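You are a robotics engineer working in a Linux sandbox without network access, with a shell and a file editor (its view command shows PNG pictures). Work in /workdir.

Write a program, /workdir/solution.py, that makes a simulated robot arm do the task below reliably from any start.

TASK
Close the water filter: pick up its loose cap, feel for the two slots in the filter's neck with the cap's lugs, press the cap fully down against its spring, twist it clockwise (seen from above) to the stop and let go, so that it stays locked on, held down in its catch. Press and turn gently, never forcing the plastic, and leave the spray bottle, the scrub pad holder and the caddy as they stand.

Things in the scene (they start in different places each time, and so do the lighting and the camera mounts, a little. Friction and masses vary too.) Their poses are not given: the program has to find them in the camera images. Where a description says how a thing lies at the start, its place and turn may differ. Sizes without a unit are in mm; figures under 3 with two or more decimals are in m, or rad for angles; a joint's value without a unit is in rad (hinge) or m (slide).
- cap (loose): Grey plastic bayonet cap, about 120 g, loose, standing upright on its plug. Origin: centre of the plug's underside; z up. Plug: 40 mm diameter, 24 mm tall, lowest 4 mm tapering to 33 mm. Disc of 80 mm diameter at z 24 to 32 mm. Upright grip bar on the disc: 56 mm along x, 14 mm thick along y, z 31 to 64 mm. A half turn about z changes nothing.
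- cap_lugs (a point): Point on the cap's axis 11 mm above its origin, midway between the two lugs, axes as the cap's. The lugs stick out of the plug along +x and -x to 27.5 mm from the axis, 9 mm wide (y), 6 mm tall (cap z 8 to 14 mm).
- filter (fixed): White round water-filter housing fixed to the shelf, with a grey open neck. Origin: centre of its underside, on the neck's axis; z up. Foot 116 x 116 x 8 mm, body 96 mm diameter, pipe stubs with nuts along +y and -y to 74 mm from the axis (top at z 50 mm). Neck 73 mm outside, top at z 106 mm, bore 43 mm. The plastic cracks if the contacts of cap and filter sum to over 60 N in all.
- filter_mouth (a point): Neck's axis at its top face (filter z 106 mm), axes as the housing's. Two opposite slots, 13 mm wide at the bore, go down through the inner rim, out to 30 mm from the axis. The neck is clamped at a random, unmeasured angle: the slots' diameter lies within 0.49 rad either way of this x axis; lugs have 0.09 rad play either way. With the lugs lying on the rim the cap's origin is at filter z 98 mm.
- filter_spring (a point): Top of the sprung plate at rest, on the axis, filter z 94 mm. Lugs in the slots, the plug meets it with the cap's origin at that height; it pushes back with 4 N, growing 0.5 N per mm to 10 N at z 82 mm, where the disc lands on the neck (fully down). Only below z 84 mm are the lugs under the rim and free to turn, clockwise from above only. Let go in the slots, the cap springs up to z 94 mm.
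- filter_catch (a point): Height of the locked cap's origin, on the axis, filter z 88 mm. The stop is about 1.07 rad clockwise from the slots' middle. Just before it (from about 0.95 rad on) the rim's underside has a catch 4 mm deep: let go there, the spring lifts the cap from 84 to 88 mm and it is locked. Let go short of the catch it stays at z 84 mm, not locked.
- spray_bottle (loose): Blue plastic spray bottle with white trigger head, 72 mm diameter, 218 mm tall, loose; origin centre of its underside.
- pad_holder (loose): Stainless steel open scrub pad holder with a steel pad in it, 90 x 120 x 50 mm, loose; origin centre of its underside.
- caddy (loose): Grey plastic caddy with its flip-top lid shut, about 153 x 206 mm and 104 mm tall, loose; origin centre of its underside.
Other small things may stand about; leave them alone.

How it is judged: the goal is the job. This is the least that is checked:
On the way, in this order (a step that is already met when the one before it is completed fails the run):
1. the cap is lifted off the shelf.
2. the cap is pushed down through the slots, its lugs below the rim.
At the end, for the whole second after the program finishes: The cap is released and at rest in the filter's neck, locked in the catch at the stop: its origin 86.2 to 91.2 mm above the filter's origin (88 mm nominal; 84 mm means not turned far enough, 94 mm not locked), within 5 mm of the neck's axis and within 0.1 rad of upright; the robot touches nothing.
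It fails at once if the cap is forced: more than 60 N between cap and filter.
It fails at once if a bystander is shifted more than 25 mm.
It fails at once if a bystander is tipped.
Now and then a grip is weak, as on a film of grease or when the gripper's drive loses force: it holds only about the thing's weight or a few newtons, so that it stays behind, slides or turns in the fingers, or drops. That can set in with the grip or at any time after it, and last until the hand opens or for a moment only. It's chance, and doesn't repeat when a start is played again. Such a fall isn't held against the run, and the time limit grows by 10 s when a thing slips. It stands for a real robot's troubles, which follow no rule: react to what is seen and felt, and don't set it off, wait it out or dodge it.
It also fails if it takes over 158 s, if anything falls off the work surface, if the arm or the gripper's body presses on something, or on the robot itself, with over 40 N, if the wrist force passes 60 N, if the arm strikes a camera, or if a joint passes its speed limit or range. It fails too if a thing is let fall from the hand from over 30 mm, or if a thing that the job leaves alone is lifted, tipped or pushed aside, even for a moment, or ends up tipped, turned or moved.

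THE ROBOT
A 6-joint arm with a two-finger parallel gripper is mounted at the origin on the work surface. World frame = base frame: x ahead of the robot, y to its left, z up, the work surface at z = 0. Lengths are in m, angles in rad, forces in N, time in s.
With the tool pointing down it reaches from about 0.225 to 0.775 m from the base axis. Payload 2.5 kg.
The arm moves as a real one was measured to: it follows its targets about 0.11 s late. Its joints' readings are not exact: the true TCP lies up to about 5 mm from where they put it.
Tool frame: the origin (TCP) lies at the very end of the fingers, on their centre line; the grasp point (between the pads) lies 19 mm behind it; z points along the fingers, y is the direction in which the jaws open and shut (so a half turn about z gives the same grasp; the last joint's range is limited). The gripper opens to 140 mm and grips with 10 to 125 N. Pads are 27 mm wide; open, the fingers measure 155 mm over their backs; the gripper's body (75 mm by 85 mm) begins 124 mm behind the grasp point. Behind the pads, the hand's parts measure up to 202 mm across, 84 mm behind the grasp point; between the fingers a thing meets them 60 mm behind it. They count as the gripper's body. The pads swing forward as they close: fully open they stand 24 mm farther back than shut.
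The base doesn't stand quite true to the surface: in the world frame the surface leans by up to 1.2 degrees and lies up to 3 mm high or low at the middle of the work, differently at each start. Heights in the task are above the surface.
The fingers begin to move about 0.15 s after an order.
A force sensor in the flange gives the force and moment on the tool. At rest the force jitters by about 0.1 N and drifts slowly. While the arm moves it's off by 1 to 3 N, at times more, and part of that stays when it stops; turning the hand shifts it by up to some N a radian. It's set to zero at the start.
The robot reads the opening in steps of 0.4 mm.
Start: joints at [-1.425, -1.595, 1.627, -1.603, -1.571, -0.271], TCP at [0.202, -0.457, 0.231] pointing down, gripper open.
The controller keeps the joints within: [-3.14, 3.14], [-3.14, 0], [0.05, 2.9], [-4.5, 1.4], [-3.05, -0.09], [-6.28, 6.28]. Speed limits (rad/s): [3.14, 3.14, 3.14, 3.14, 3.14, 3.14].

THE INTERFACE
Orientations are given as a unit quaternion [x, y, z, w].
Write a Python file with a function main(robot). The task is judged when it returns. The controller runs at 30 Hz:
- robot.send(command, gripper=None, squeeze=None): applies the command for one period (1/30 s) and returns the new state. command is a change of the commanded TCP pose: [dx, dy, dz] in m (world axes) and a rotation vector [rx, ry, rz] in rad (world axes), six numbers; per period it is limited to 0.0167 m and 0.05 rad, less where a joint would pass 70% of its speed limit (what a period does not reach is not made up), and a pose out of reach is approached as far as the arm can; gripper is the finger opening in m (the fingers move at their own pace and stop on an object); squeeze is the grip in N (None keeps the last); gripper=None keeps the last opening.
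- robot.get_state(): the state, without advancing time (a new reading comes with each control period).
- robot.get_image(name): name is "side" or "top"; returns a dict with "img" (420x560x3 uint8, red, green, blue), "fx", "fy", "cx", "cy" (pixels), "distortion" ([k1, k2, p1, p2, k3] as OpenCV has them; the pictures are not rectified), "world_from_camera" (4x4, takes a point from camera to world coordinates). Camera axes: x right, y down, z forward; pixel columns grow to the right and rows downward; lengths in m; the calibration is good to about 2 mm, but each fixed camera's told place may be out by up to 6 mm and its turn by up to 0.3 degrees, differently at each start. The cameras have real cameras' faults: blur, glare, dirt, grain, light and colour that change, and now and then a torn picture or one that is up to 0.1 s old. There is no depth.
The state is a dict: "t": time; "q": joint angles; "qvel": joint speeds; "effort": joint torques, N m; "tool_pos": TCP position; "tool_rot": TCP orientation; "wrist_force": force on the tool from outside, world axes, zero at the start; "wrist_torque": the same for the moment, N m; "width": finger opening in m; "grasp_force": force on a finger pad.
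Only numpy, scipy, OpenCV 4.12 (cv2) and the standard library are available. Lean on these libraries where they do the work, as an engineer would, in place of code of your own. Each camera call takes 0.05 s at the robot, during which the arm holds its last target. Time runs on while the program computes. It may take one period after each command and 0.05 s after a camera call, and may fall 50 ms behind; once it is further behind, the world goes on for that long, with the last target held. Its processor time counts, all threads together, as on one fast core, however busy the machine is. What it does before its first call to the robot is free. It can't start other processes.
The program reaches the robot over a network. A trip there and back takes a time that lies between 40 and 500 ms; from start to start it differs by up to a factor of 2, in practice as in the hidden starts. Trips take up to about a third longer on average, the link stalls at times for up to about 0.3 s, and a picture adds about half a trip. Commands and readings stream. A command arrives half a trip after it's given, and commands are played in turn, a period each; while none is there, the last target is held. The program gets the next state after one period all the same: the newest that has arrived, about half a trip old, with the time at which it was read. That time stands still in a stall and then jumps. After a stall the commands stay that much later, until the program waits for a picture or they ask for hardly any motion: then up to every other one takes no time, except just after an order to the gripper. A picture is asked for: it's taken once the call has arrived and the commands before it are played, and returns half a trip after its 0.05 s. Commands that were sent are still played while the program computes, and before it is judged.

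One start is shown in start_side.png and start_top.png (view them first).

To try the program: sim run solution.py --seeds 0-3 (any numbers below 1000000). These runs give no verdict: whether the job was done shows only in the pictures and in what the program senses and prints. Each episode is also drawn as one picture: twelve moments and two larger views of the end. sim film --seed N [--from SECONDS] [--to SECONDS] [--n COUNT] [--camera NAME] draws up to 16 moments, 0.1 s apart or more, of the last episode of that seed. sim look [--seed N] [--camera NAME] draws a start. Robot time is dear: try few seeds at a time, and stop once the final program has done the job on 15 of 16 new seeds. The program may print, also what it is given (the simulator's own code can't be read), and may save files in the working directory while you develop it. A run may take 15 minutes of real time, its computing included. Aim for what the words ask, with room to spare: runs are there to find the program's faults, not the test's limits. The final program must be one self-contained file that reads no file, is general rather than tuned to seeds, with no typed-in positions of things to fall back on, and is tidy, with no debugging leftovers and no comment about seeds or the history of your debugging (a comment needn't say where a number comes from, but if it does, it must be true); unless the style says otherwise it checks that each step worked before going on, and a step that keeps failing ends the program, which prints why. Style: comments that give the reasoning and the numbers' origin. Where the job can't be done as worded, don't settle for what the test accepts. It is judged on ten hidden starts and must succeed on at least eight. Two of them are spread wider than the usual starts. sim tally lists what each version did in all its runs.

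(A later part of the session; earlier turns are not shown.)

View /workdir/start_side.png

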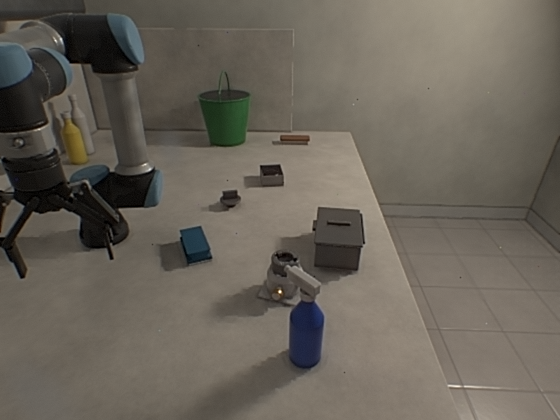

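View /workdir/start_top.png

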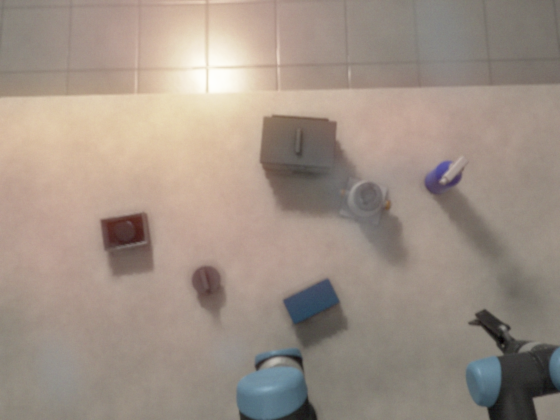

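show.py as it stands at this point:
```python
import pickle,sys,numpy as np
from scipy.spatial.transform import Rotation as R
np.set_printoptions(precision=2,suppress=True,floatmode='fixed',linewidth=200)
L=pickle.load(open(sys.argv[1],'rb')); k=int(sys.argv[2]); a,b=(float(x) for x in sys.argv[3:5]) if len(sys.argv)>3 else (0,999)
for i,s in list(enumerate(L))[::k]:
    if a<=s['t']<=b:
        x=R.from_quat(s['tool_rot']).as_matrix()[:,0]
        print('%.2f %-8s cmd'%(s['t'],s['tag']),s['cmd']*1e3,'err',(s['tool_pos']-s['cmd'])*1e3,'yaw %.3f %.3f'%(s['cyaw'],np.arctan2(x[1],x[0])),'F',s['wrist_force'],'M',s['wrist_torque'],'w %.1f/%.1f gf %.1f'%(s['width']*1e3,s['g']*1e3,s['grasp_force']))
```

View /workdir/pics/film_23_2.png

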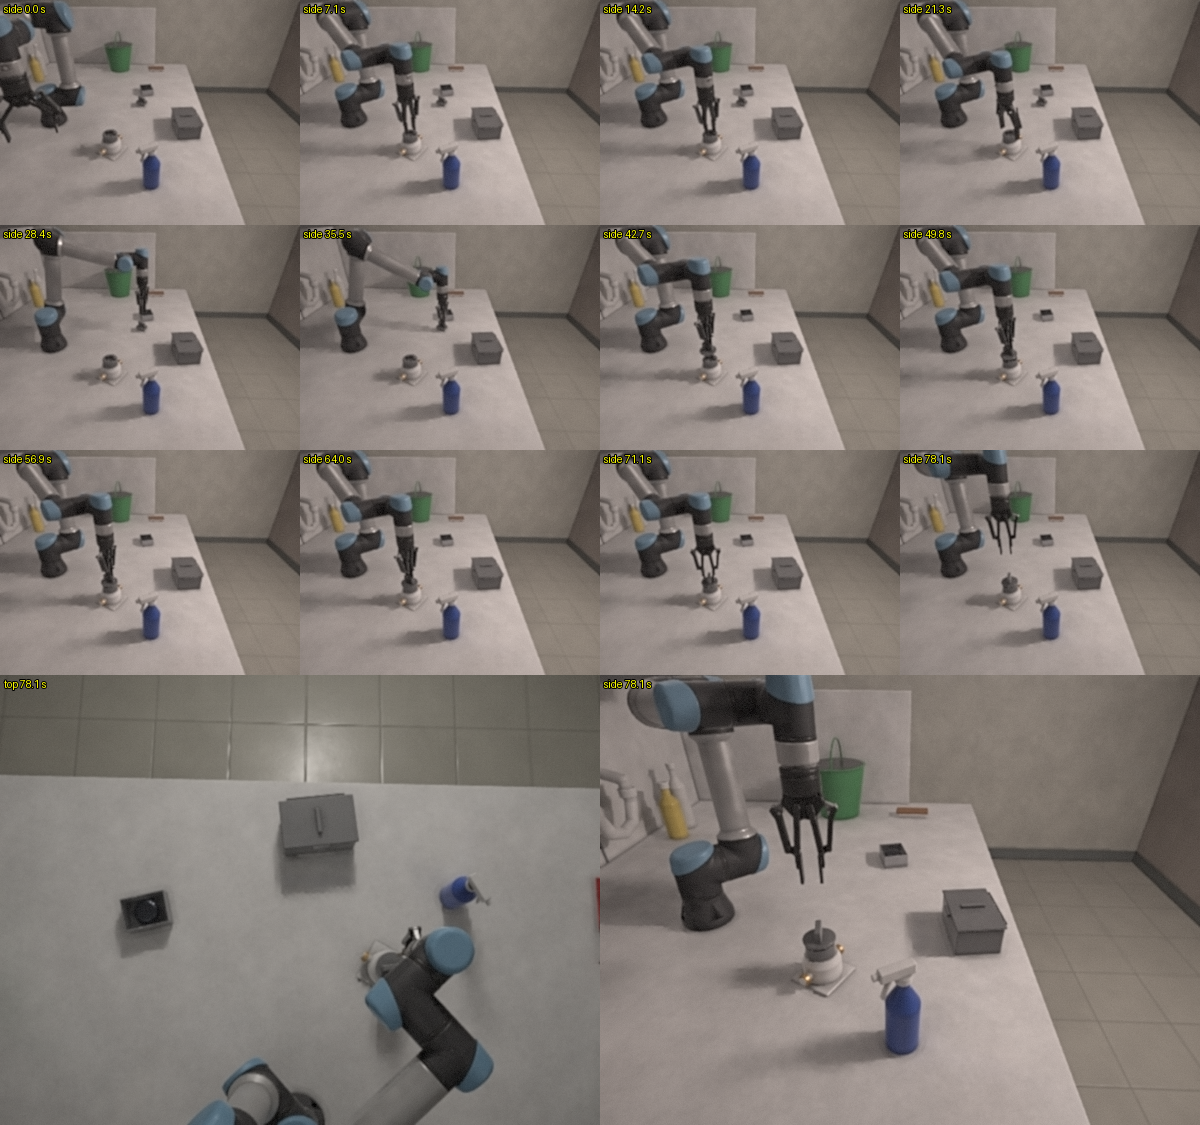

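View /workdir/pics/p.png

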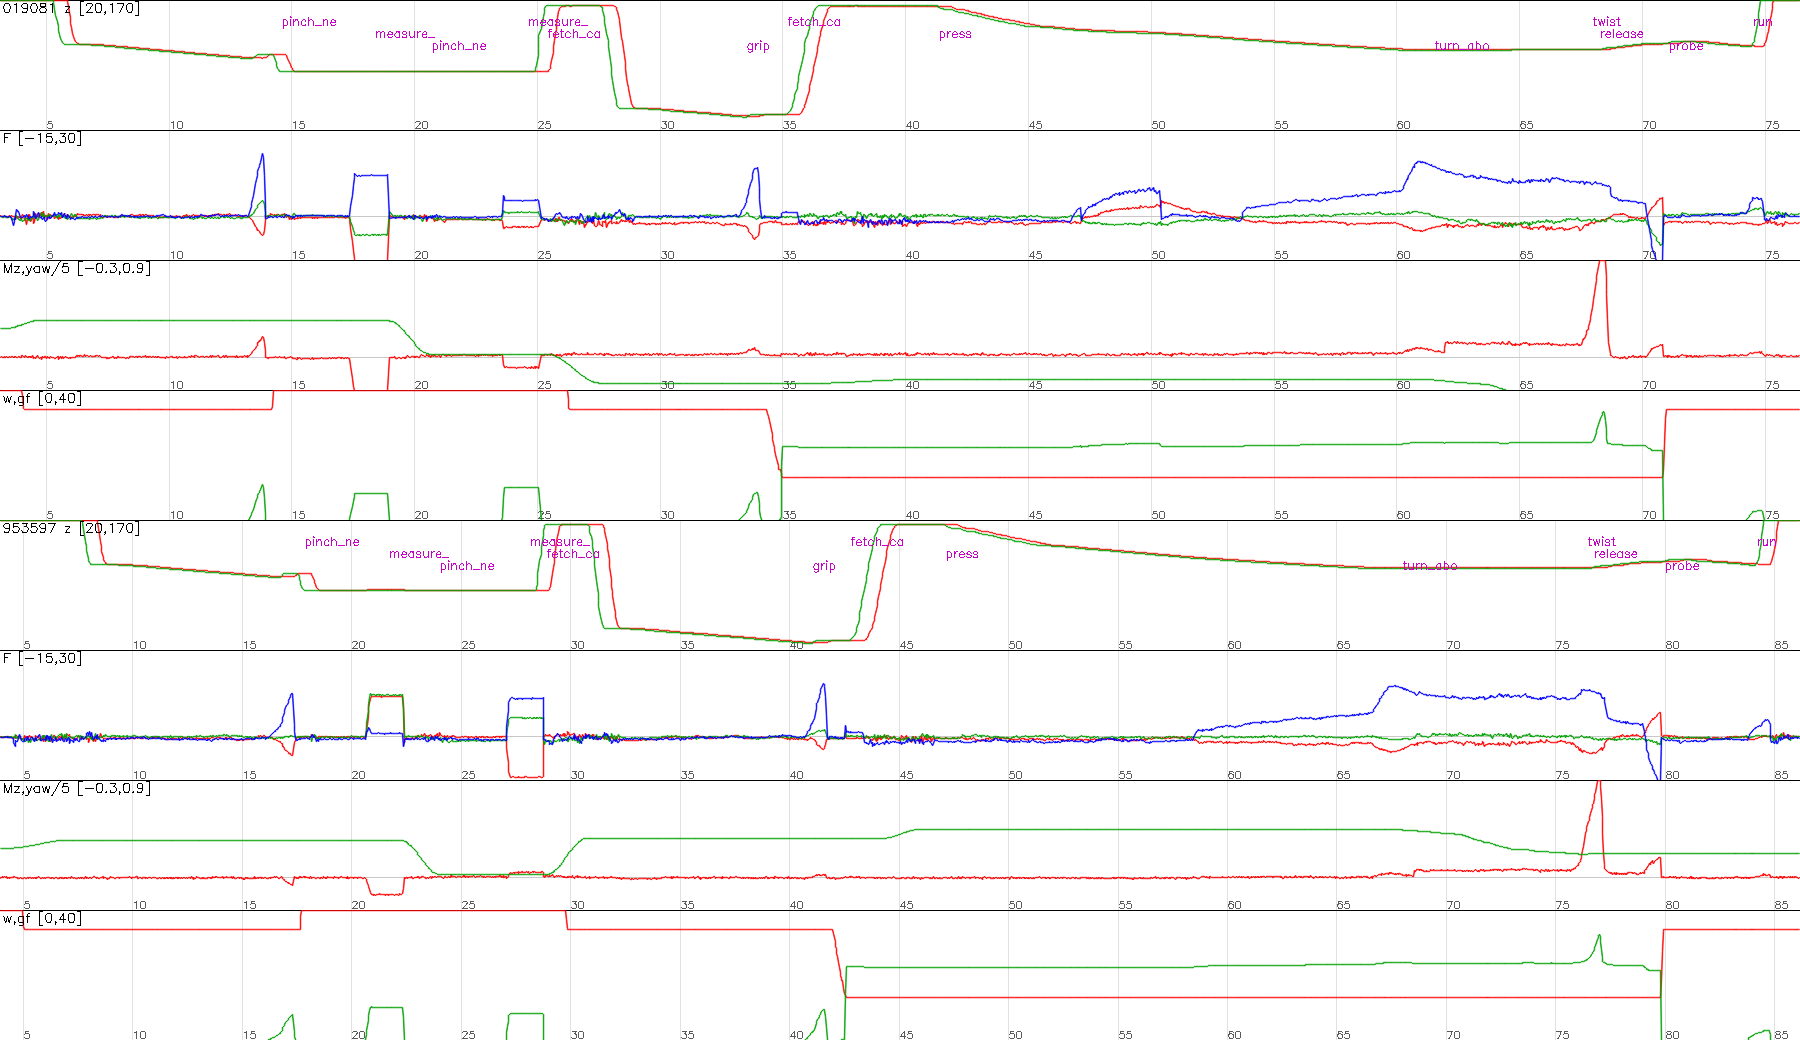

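```bash
cd /workdir; python3 show.py logs/019081.pkl 2 66.8 71 | cut -c1-200; python3 show.py logs/953597.pkl 2 75.6 77.6
```

```text
66.83 turn_abo cmd [ 404.87 -240.12  112.41] err [ 0.56 -0.81  0.94] yaw -4.531 1.801 F [-4.34 -0.82 12.85] M [-0.55  0.76  0.12] w 13.2/0.0 gf 23.9
66.90 turn_abo cmd [ 404.83 -240.13  112.42] err [ 0.52 -0.82  0.94] yaw -4.539 1.787 F [-4.22 -1.50 12.23] M [-0.56  0.80  0.11] w 13.2/0.0 gf 24.0
66.99 turn_abo cmd [ 404.79 -240.14  112.42] err [ 0.50 -0.82  0.93] yaw -4.550 1.772 F [-4.49 -0.86 12.56] M [-0.55  0.81  0.12] w 13.2/0.0 gf 24.0
67.05 turn_abo cmd [ 404.74 -240.14  112.42] err [ 0.51 -0.83  0.94] yaw -4.561 1.766 F [-4.22 -0.94 12.07] M [-0.54  0.82  0.12] w 13.2/0.0 gf 24.0
67.11 turn_abo cmd [ 404.70 -240.15  112.42] err [ 0.53 -0.82  0.93] yaw -4.570 1.761 F [-4.05 -0.80 11.90] M [-0.54  0.81  0.11] w 13.2/0.0 gf 23.9
67.19 turn_abo cmd [ 404.67 -240.16  112.43] err [ 0.53 -0.81  0.93] yaw -4.576 1.758 F [-3.80 -0.97 12.05] M [-0.52  0.79  0.12] w 13.2/0.0 gf 23.9
67.22 turn_abo cmd [ 404.64 -240.17  112.43] err [ 0.55 -0.81  0.93] yaw -4.581 1.757 F [-3.71 -0.81 12.14] M [-0.52  0.77  0.11] w 13.2/0.0 gf 23.9
67.28 turn_abo cmd [ 404.62 -240.17  112.43] err [ 0.56 -0.80  0.93] yaw -4.583 1.756 F [-3.79 -0.88 12.31] M [-0.51  0.76  0.12] w 13.2/0.0 gf 23.9
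67.38 turn_abo cmd [ 404.60 -240.18  112.43] err [ 0.54 -0.80  0.92] yaw -4.586 1.748 F [-3.56 -0.27 11.97] M [-0.51  0.78  0.13] w 13.2/0.0 gf 23.9
67.46 turn_abo cmd [ 404.57 -240.19  112.44] err [ 0.52 -0.80  0.92] yaw -4.591 1.738 F [-4.39 -1.26 11.97] M [-0.50  0.80  0.11] w 13.2/0.0 gf 23.9
67.51 turn_abo cmd [ 404.54 -240.19  112.44] err [ 0.51 -0.80  0.92] yaw -4.599 1.730 F [-4.88 -1.17 12.21] M [-0.50  0.83  0.11] w 13.2/0.0 gf 23.9
67.59 turn_abo cmd [ 404.50 -240.20  112.44] err [ 0.53 -0.80  0.93] yaw -4.607 1.718 F [-4.00 -1.27 12.07] M [-0.51  0.64  0.15] w 13.2/0.0 gf 23.9
67.64 turn_abo cmd [ 404.46 -240.20  112.44] err [ 0.58 -0.79  0.93] yaw -4.616 1.714 F [-3.27 -1.39 12.07] M [-0.51  0.55  0.17] w 13.2/0.0 gf 23.9
67.71 turn_abo cmd [ 404.44 -240.21  112.44] err [ 0.62 -0.79  0.93] yaw -4.623 1.708 F [-2.83 -1.26 11.78] M [-0.52  0.42  0.19] w 13.2/0.0 gf 23.8
67.78 turn_abo cmd [ 404.41 -240.21  112.45] err [ 0.64 -0.79  0.93] yaw -4.630 1.704 F [-2.88 -1.24 11.95] M [-0.53  0.35  0.25] w 13.2/0.0 gf 23.8
67.86 turn_abo cmd [ 404.39 -240.21  112.45] err [ 0.66 -0.78  0.93] yaw -4.635 1.700 F [-2.52 -0.93 11.85] M [-0.52  0.29  0.29] w 13.2/0.0 gf 23.8
67.92 turn_abo cmd [ 404.38 -240.22  112.45] err [ 0.67 -0.78  0.94] yaw -4.639 1.696 F [-2.32 -0.81 11.92] M [-0.54  0.23  0.35] w 13.2/0.0 gf 23.8
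67.97 twist    cmd [ 404.37 -240.22  112.45] err [ 0.66 -0.78  0.93] yaw -4.639 1.692 F [-2.17 -1.53 11.17] M [-0.54  0.20  0.41] w 13.2/0.0 gf 24.0
68.05 twist    cmd [ 404.37 -240.22  112.45] err [ 0.64 -0.78  0.94] yaw -4.619 1.684 F [-2.25 -1.05 11.64] M [-0.53  0.17  0.54] w 13.2/0.0 gf 24.6
68.12 twist    cmd [ 404.37 -240.22  112.45] err [ 0.63 -0.77  0.95] yaw -4.591 1.675 F [-1.63 -1.28 12.10] M [-0.53  0.11  0.66] w 13.2/0.0 gf 26.1
68.18 twist    cmd [ 404.37 -240.22  112.45] err [ 0.61 -0.77  0.95] yaw -4.571 1.668 F [-1.69 -1.27 11.54] M [-0.54  0.08  0.74] w 13.2/0.0 gf 27.7
68.25 release  cmd [ 404.37 -240.22  112.67] err [ 0.60 -0.77  0.74] yaw -4.568 1.661 F [-1.52 -1.34 11.60] M [-0.53  0.06  0.84] w 13.2/0.0 gf 29.4
68.33 release  cmd [ 404.37 -240.22  113.12] err [ 0.59 -0.77  0.31] yaw -4.568 1.654 F [-1.66 -1.63 11.55] M [-0.53  0.05  0.93] w 13.2/0.0 gf 31.1
68.39 release  cmd [ 404.37 -240.23  113.56] err [ 0.58 -0.76 -0.13] yaw -4.568 1.649 F [-1.42 -1.04 11.18] M [-0.54  0.03  0.99] w 13.2/0.0 gf 32.6
68.45 release  cmd [ 404.37 -240.23  114.01] err [ 0.57 -0.76 -0.57] yaw -4.568 1.646 F [-1.04 -1.27 11.04] M [-0.55  0.02  1.03] w 13.2/0.0 gf 33.3
68.53 release  cmd [ 404.37 -240.24  114.45] err [ 0.57 -0.76 -1.02] yaw -4.568 1.653 F [-0.95 -1.52 10.65] M [-0.58 -0.09  0.89] w 13.2/0.0 gf 30.7
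68.58 release  cmd [ 404.37 -240.24  114.72] err [ 0.59 -0.74 -1.31] yaw -4.568 1.669 F [-1.04 -0.97 10.90] M [-0.57 -0.24  0.63] w 13.2/0.0 gf 25.8
68.62 release  cmd [ 404.37 -240.25  114.86] err [ 0.61 -0.73 -1.46] yaw -4.568 1.683 F [-0.73 -0.76 10.40] M [-0.57 -0.37  0.35] w 13.2/0.0 gf 23.7
68.72 release  cmd [ 404.37 -240.25  114.93] err [ 0.66 -0.70 -1.50] yaw -4.568 1.706 F [-0.13 -0.58 10.27] M [-0.51 -0.66  0.04] w 13.2/0.0 gf 23.5
68.78 release  cmd [ 404.38 -240.26  114.99] err [ 0.60 -0.62 -1.44] yaw -4.568 1.712 F [-0.03 -0.99  6.87] M [-0.68 -0.81  0.02] w 13.2/0.0 gf 23.2
68.85 release  cmd [ 404.39 -240.27  115.10] err [ 0.57 -0.60 -1.21] yaw -4.568 1.714 F [ 0.61 -1.13  6.72] M [-0.70 -0.79 -0.00] w 13.2/0.0 gf 23.2
68.91 release  cmd [ 404.41 -240.28  115.34] err [ 0.55 -0.59 -1.11] yaw -4.568 1.714 F [ 0.58 -1.40  6.62] M [-0.69 -0.80 -0.00] w 13.2/0.0 gf 23.2
68.97 release  cmd [ 404.42 -240.29  115.63] err [ 0.54 -0.58 -1.00] yaw -4.568 1.715 F [ 0.63 -1.68  6.47] M [-0.70 -0.80 -0.00] w 13.2/0.0 gf 23.1
69.05 release  cmd [ 404.43 -240.30  115.99] err [ 0.52 -0.57 -0.92] yaw -4.568 1.715 F [ 0.88 -1.49  5.73] M [-0.70 -0.80 -0.00] w 13.2/0.0 gf 23.1
69.12 release  cmd [ 404.45 -240.32  116.37] err [ 0.50 -0.56 -0.98] yaw -4.568 1.715 F [ 0.73 -1.66  5.51] M [-0.71 -0.80 -0.01] w 13.2/0.0 gf 23.1
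69.17 release  cmd [ 404.46 -240.33  116.68] err [ 0.50 -0.55 -1.16] yaw -4.568 1.715 F [ 0.89 -1.41  5.43] M [-0.71 -0.81  0.00] w 13.2/0.0 gf 23.1
69.23 release  cmd [ 404.47 -240.34  116.91] err [ 0.50 -0.56 -1.28] yaw -4.568 1.715 F [ 0.88 -1.64  5.39] M [-0.77 -0.87 -0.00] w 13.2/0.0 gf 23.1
69.31 release  cmd [ 404.49 -240.35  117.08] err [ 0.49 -0.54 -1.35] yaw -4.568 1.715 F [ 0.67 -1.51  5.45] M [-0.77 -0.87  0.01] w 13.2/0.0 gf 23.1
69.38 release  cmd [ 404.50 -240.37  117.21] err [ 0.47 -0.53 -1.33] yaw -4.568 1.715 F [ 0.47 -1.56  5.73] M [-0.76 -0.86 -0.01] w 13.2/0.0 gf 23.1
69.45 release  cmd [ 404.52 -240.38  117.38] err [ 0.44 -0.49 -1.25] yaw -4.568 1.715 F [ 0.08 -1.10  5.23] M [-0.68 -0.79 -0.00] w 13.2/0.0 gf 23.1
69.52 release  cmd [ 404.53 -240.39  117.59] err [ 0.43 -0.49 -1.15] yaw -4.568 1.715 F [-0.40 -1.12  5.76] M [-0.68 -0.76  0.00] w 13.2/0.0 gf 23.0
69.54 release  cmd [ 404.54 -240.40  117.82] err [ 0.42 -0.47 -1.27] yaw -4.568 1.715 F [ 0.02 -1.40  5.36] M [-0.68 -0.75  0.00] w 13.2/0.0 gf 23.0
69.61 release  cmd [ 404.55 -240.41  118.03] err [ 0.41 -0.47 -1.14] yaw -4.568 1.715 F [-0.37 -1.10  5.09] M [-0.67 -0.74  0.01] w 13.2/0.0 gf 23.0
69.67 release  cmd [ 404.56 -240.42  118.32] err [ 0.40 -0.46 -1.17] yaw -4.568 1.715 F [-0.40 -1.17  5.19] M [-0.66 -0.73  0.01] w 13.2/0.0 gf 23.0
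69.74 release  cmd [ 404.58 -240.43  118.58] err [ 0.40 -0.45 -1.14] yaw -4.568 1.715 F [-0.54 -1.10  5.17] M [-0.64 -0.70  0.01] w 13.2/0.0 gf 23.0
69.86 release  cmd [ 404.59 -240.44  118.86] err [ 0.40 -0.45 -1.09] yaw -4.568 1.715 F [-0.59 -0.92  4.89] M [-0.62 -0.68  0.01] w 13.2/0.0 gf 23.0
69.91 release  cmd [ 404.60 -240.45  119.12] err [ 0.40 -0.46 -1.23] yaw -4.568 1.715 F [-0.64 -1.27  4.84] M [-0.63 -0.69  0.01] w 13.2/0.0 gf 23.0
69.98 release  cmd [ 404.61 -240.46  119.32] err [ 0.40 -0.46 -1.30] yaw -4.568 1.715 F [-0.41 -1.54  4.74] M [-0.66 -0.72  0.00] w 13.2/0.0 gf 23.0
70.03 release  cmd [ 404.62 -240.47  119.48] err [ 0.39 -0.45 -1.35] yaw -4.568 1.715 F [-0.45 -1.47  4.94] M [-0.65 -0.70  0.01] w 13.2/0.0 gf 23.0
70.12 release  cmd [ 404.63 -240.48  119.62] err [ 0.38 -0.44 -1.26] yaw -4.568 1.715 F [-0.56 -0.99  4.68] M [-0.64 -0.68  0.01] w 13.2/0.0 gf 23.0
70.17 release  cmd [ 404.64 -240.49  119.82] err [ 0.35 -0.42 -1.27] yaw -4.568 1.715 F [-0.40 -0.90  4.30] M [-0.63 -0.66  0.00] w 13.2/0.0 gf 23.0
70.24 release  cmd [ 404.65 -240.50  120.00] err [ 0.30 -0.38 -1.33] yaw -4.568 1.715 F [ 0.29 -2.56 -0.24] M [-1.07 -1.03  0.02] w 13.2/0.0 gf 22.4
70.28 release  cmd [ 404.66 -240.51  120.07] err [ 0.27 -0.37 -1.35] yaw -4.568 1.715 F [ 1.24 -3.11 -2.51] M [-1.28 -1.23  0.03] w 13.2/34.0 gf 22.1
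70.39 release  cmd [ 404.66 -240.51  120.07] err [ 0.21 -0.34 -1.21] yaw -4.568 1.715 F [ 2.84 -4.76 -8.18] M [-1.87 -1.74  0.07] w 13.2/34.0 gf 21.6
70.42 release  cmd [ 404.66 -240.51  120.07] err [ 0.19 -0.34 -1.17] yaw -4.568 1.715 F [ 3.06 -5.39 -9.90] M [-2.01 -1.86  0.08] w 13.2/34.0 gf 21.4
70.53 release  cmd [ 404.66 -240.51  120.07] err [ 0.15 -0.32 -1.08] yaw -4.568 1.715 F [  3.90  -6.51 -13.19] M [-2.39 -2.20  0.09] w 13.2/34.0 gf 21.4
70.57 release  cmd [ 404.66 -240.51  120.07] err [ 0.14 -0.33 -1.04] yaw -4.568 1.715 F [  4.44  -6.87 -14.38] M [-2.50 -2.32  0.09] w 13.2/34.0 gf 21.4
70.62 release  cmd [ 404.66 -240.51  120.07] err [ 0.14 -0.33 -0.99] yaw -4.568 1.715 F [  5.13  -8.10 -16.20] M [-2.71 -2.51  0.10] w 13.2/34.0 gf 21.4
70.72 release  cmd [ 404.66 -240.51  120.07] err [ 0.12 -0.33 -0.90] yaw -4.568 1.715 F [  5.92  -8.79 -19.37] M [-3.04 -2.80  0.11] w 13.2/34.0 gf 21.4
70.78 release  cmd [ 404.66 -240.51  120.07] err [ 0.09 -0.33 -0.85] yaw -4.568 1.715 F [  6.43  -9.82 -20.89] M [-3.20 -2.95  0.12] w 13.2/34.0 gf 21.4
70.86 release  cmd [ 404.66 -240.51  120.07] err [ 0.09 -0.32 -0.85] yaw -4.568 1.715 F [  6.62  -9.80 -21.26] M [-3.24 -3.02  0.12] w 13.2/34.0 gf 21.4
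70.89 release  cmd [ 404.66 -240.51  120.07] err [ 0.05 -0.30 -0.82] yaw -4.568 1.715 F [-3.21  1.20 -0.16] M [0.14 0.13 0.01] w 15.5/34.0 gf 0.0
70.96 release  cmd [ 404.66 -240.51  120.07] err [-0.05 -0.02 -0.25] yaw -4.568 1.715 F [-2.05  0.60  0.46] M [ 0.00 -0.03  0.02] w 31.3/34.0 gf 0.0
75.60 turn_abo cmd [518.21 121.21 114.41] err [0.72 0.10 1.08] yaw -1.385 -1.338 F [-1.98  0.15 12.81] M [0.52 0.53 0.07] w 13.2/0.0 gf 23.7
75.67 turn_abo cmd [518.21 121.22 114.41] err [0.71 0.10 1.08] yaw -1.392 -1.340 F [-2.10  0.43 12.93] M [0.51 0.54 0.07] w 13.2/0.0 gf 23.7
75.73 turn_abo cmd [518.21 121.23 114.42] err [0.71 0.09 1.07] yaw -1.396 -1.342 F [-2.56  0.28 13.13] M [0.51 0.54 0.08] w 13.2/0.0 gf 23.7
75.80 turn_abo cmd [518.20 121.24 114.42] err [0.69 0.10 1.07] yaw -1.399 -1.345 F [-2.15  0.01 13.25] M [0.51 0.60 0.07] w 13.2/0.0 gf 23.7
75.87 turn_abo cmd [518.20 121.25 114.43] err [0.68 0.09 1.07] yaw -1.403 -1.349 F [-2.73 -0.65 13.34] M [0.50 0.69 0.08] w 13.2/0.0 gf 23.7
75.92 turn_abo cmd [518.19 121.26 114.43] err [0.66 0.10 1.06] yaw -1.406 -1.353 F [-2.89 -0.34 13.33] M [0.51 0.78 0.09] w 13.2/0.0 gf 23.8
75.99 turn_abo cmd [518.19 121.27 114.43] err [0.64 0.09 1.06] yaw -1.410 -1.357 F [-3.63 -0.44 13.85] M [0.49 0.90 0.10] w 13.2/0.0 gf 23.8
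76.06 turn_abo cmd [518.18 121.28 114.44] err [0.61 0.09 1.05] yaw -1.414 -1.362 F [-3.64 -0.36 14.42] M [0.49 1.08 0.11] w 13.2/0.0 gf 23.8
76.11 turn_abo cmd [518.16 121.29 114.45] err [0.58 0.09 1.05] yaw -1.418 -1.367 F [-4.65 -0.20 14.92] M [0.48 1.31 0.14] w 13.2/0.0 gf 23.9
76.17 turn_abo cmd [518.15 121.30 114.46] err [0.52 0.09 1.03] yaw -1.424 -1.376 F [-4.75 -0.04 14.85] M [0.47 1.64 0.16] w 13.2/0.0 gf 24.0
76.22 turn_abo cmd [518.12 121.32 114.46] err [0.50 0.09 1.03] yaw -1.431 -1.381 F [-5.12  0.46 16.10] M [0.43 1.80 0.20] w 13.2/0.0 gf 24.0
76.26 turn_abo cmd [518.09 121.33 114.48] err [0.49 0.07 1.02] yaw -1.436 -1.385 F [-5.63  0.07 16.05] M [0.39 1.87 0.25] w 13.2/0.0 gf 24.1
76.40 turn_abo cmd [518.06 121.34 114.49] err [0.48 0.06 1.00] yaw -1.441 -1.396 F [-5.18 -0.41 15.83] M [0.29 1.92 0.41] w 13.2/0.0 gf 24.4
76.46 twist    cmd [518.06 121.34 114.49] err [0.48 0.06 1.00] yaw -1.431 -1.399 F [-5.39 -0.16 15.81] M [0.28 1.92 0.46] w 13.2/0.0 gf 24.7
76.53 twist    cmd [518.06 121.34 114.49] err [0.47 0.07 1.00] yaw -1.408 -1.402 F [-5.49 -0.45 15.97] M [0.27 1.92 0.52] w 13.2/0.0 gf 25.0
76.59 twist    cmd [518.06 121.34 114.49] err [0.46 0.07 1.01] yaw -1.385 -1.406 F [-5.78 -0.13 15.96] M [0.25 1.92 0.55] w 13.2/0.0 gf 25.5
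76.67 twist    cmd [518.06 121.34 114.49] err [0.46 0.08 1.02] yaw -1.376 -1.410 F [-5.88 -0.54 15.64] M [0.22 1.89 0.61] w 13.2/0.0 gf 26.2
76.73 release  cmd [518.02 121.34 114.93] err [0.49 0.08 0.58] yaw -1.376 -1.414 F [-5.38 -0.41 15.51] M [0.20 1.85 0.67] w 13.2/0.0 gf 27.0
76.75 release  cmd [517.98 121.35 115.38] err [0.53 0.07 0.13] yaw -1.376 -1.415 F [-5.59 -0.86 15.55] M [0.19 1.86 0.68] w 13.2/0.0 gf 27.2
76.82 release  cmd [517.94 121.35 115.82] err [ 0.56  0.08 -0.31] yaw -1.376 -1.420 F [-5.47 -0.91 15.47] M [0.18 1.81 0.77] w 13.2/0.0 gf 28.4
76.93 release  cmd [517.91 121.35 116.26] err [ 0.58  0.09 -0.73] yaw -1.376 -1.431 F [-5.03 -0.89 14.99] M [0.13 1.69 0.89] w 13.2/0.0 gf 31.0
76.99 release  cmd [517.87 121.36 116.67] err [ 0.60  0.09 -1.13] yaw -1.376 -1.435 F [-4.66 -0.82 15.27] M [0.11 1.62 0.95] w 13.2/0.0 gf 32.2
77.06 release  cmd [517.84 121.36 116.89] err [ 0.63  0.09 -1.35] yaw -1.376 -1.435 F [-4.47 -1.09 14.71] M [0.09 1.56 0.92] w 13.2/0.0 gf 31.9
77.12 release  cmd [517.81 121.36 117.01] err [ 0.66  0.08 -1.48] yaw -1.376 -1.423 F [-3.90 -1.29 13.92] M [0.06 1.43 0.73] w 13.2/0.0 gf 27.9
77.18 release  cmd [517.78 121.36 117.06] err [ 0.71  0.04 -1.55] yaw -1.376 -1.406 F [-4.17 -0.67 13.43] M [0.04 1.37 0.41] w 13.2/0.0 gf 24.3
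77.18 release  cmd [517.75 121.36 117.08] err [ 0.73  0.04 -1.57] yaw -1.376 -1.406 F [-4.17 -0.67 13.43] M [0.04 1.37 0.41] w 13.2/0.0 gf 24.3
77.25 release  cmd [517.73 121.36 117.10] err [ 0.80  0.04 -1.57] yaw -1.376 -1.389 F [-3.48 -1.14 13.58] M [0.16 1.25 0.12] w 13.2/0.0 gf 23.9
77.38 release  cmd [517.70 121.37 117.12] err [ 0.72  0.05 -1.39] yaw -1.376 -1.377 F [-1.06 -0.46  6.84] M [0.18 0.29 0.05] w 13.2/0.0 gf 23.2
77.47 release  cmd [517.70 121.37 117.28] err [ 0.68  0.04 -1.15] yaw -1.376 -1.376 F [-0.63 -0.77  6.38] M [0.17 0.18 0.05] w 13.2/0.0 gf 23.2
77.52 release  cmd [517.70 121.37 117.55] err [ 0.66  0.04 -1.11] yaw -1.376 -1.376 F [-0.71 -0.73  6.19] M [0.16 0.15 0.05] w 13.2/0.0 gf 23.2
77.58 release  cmd [517.70 121.37 117.85] err [ 0.64  0.03 -0.97] yaw -1.376 -1.376 F [-0.99 -1.02  5.90] M [0.14 0.09 0.04] w 13.2/0.0 gf 23.1
```

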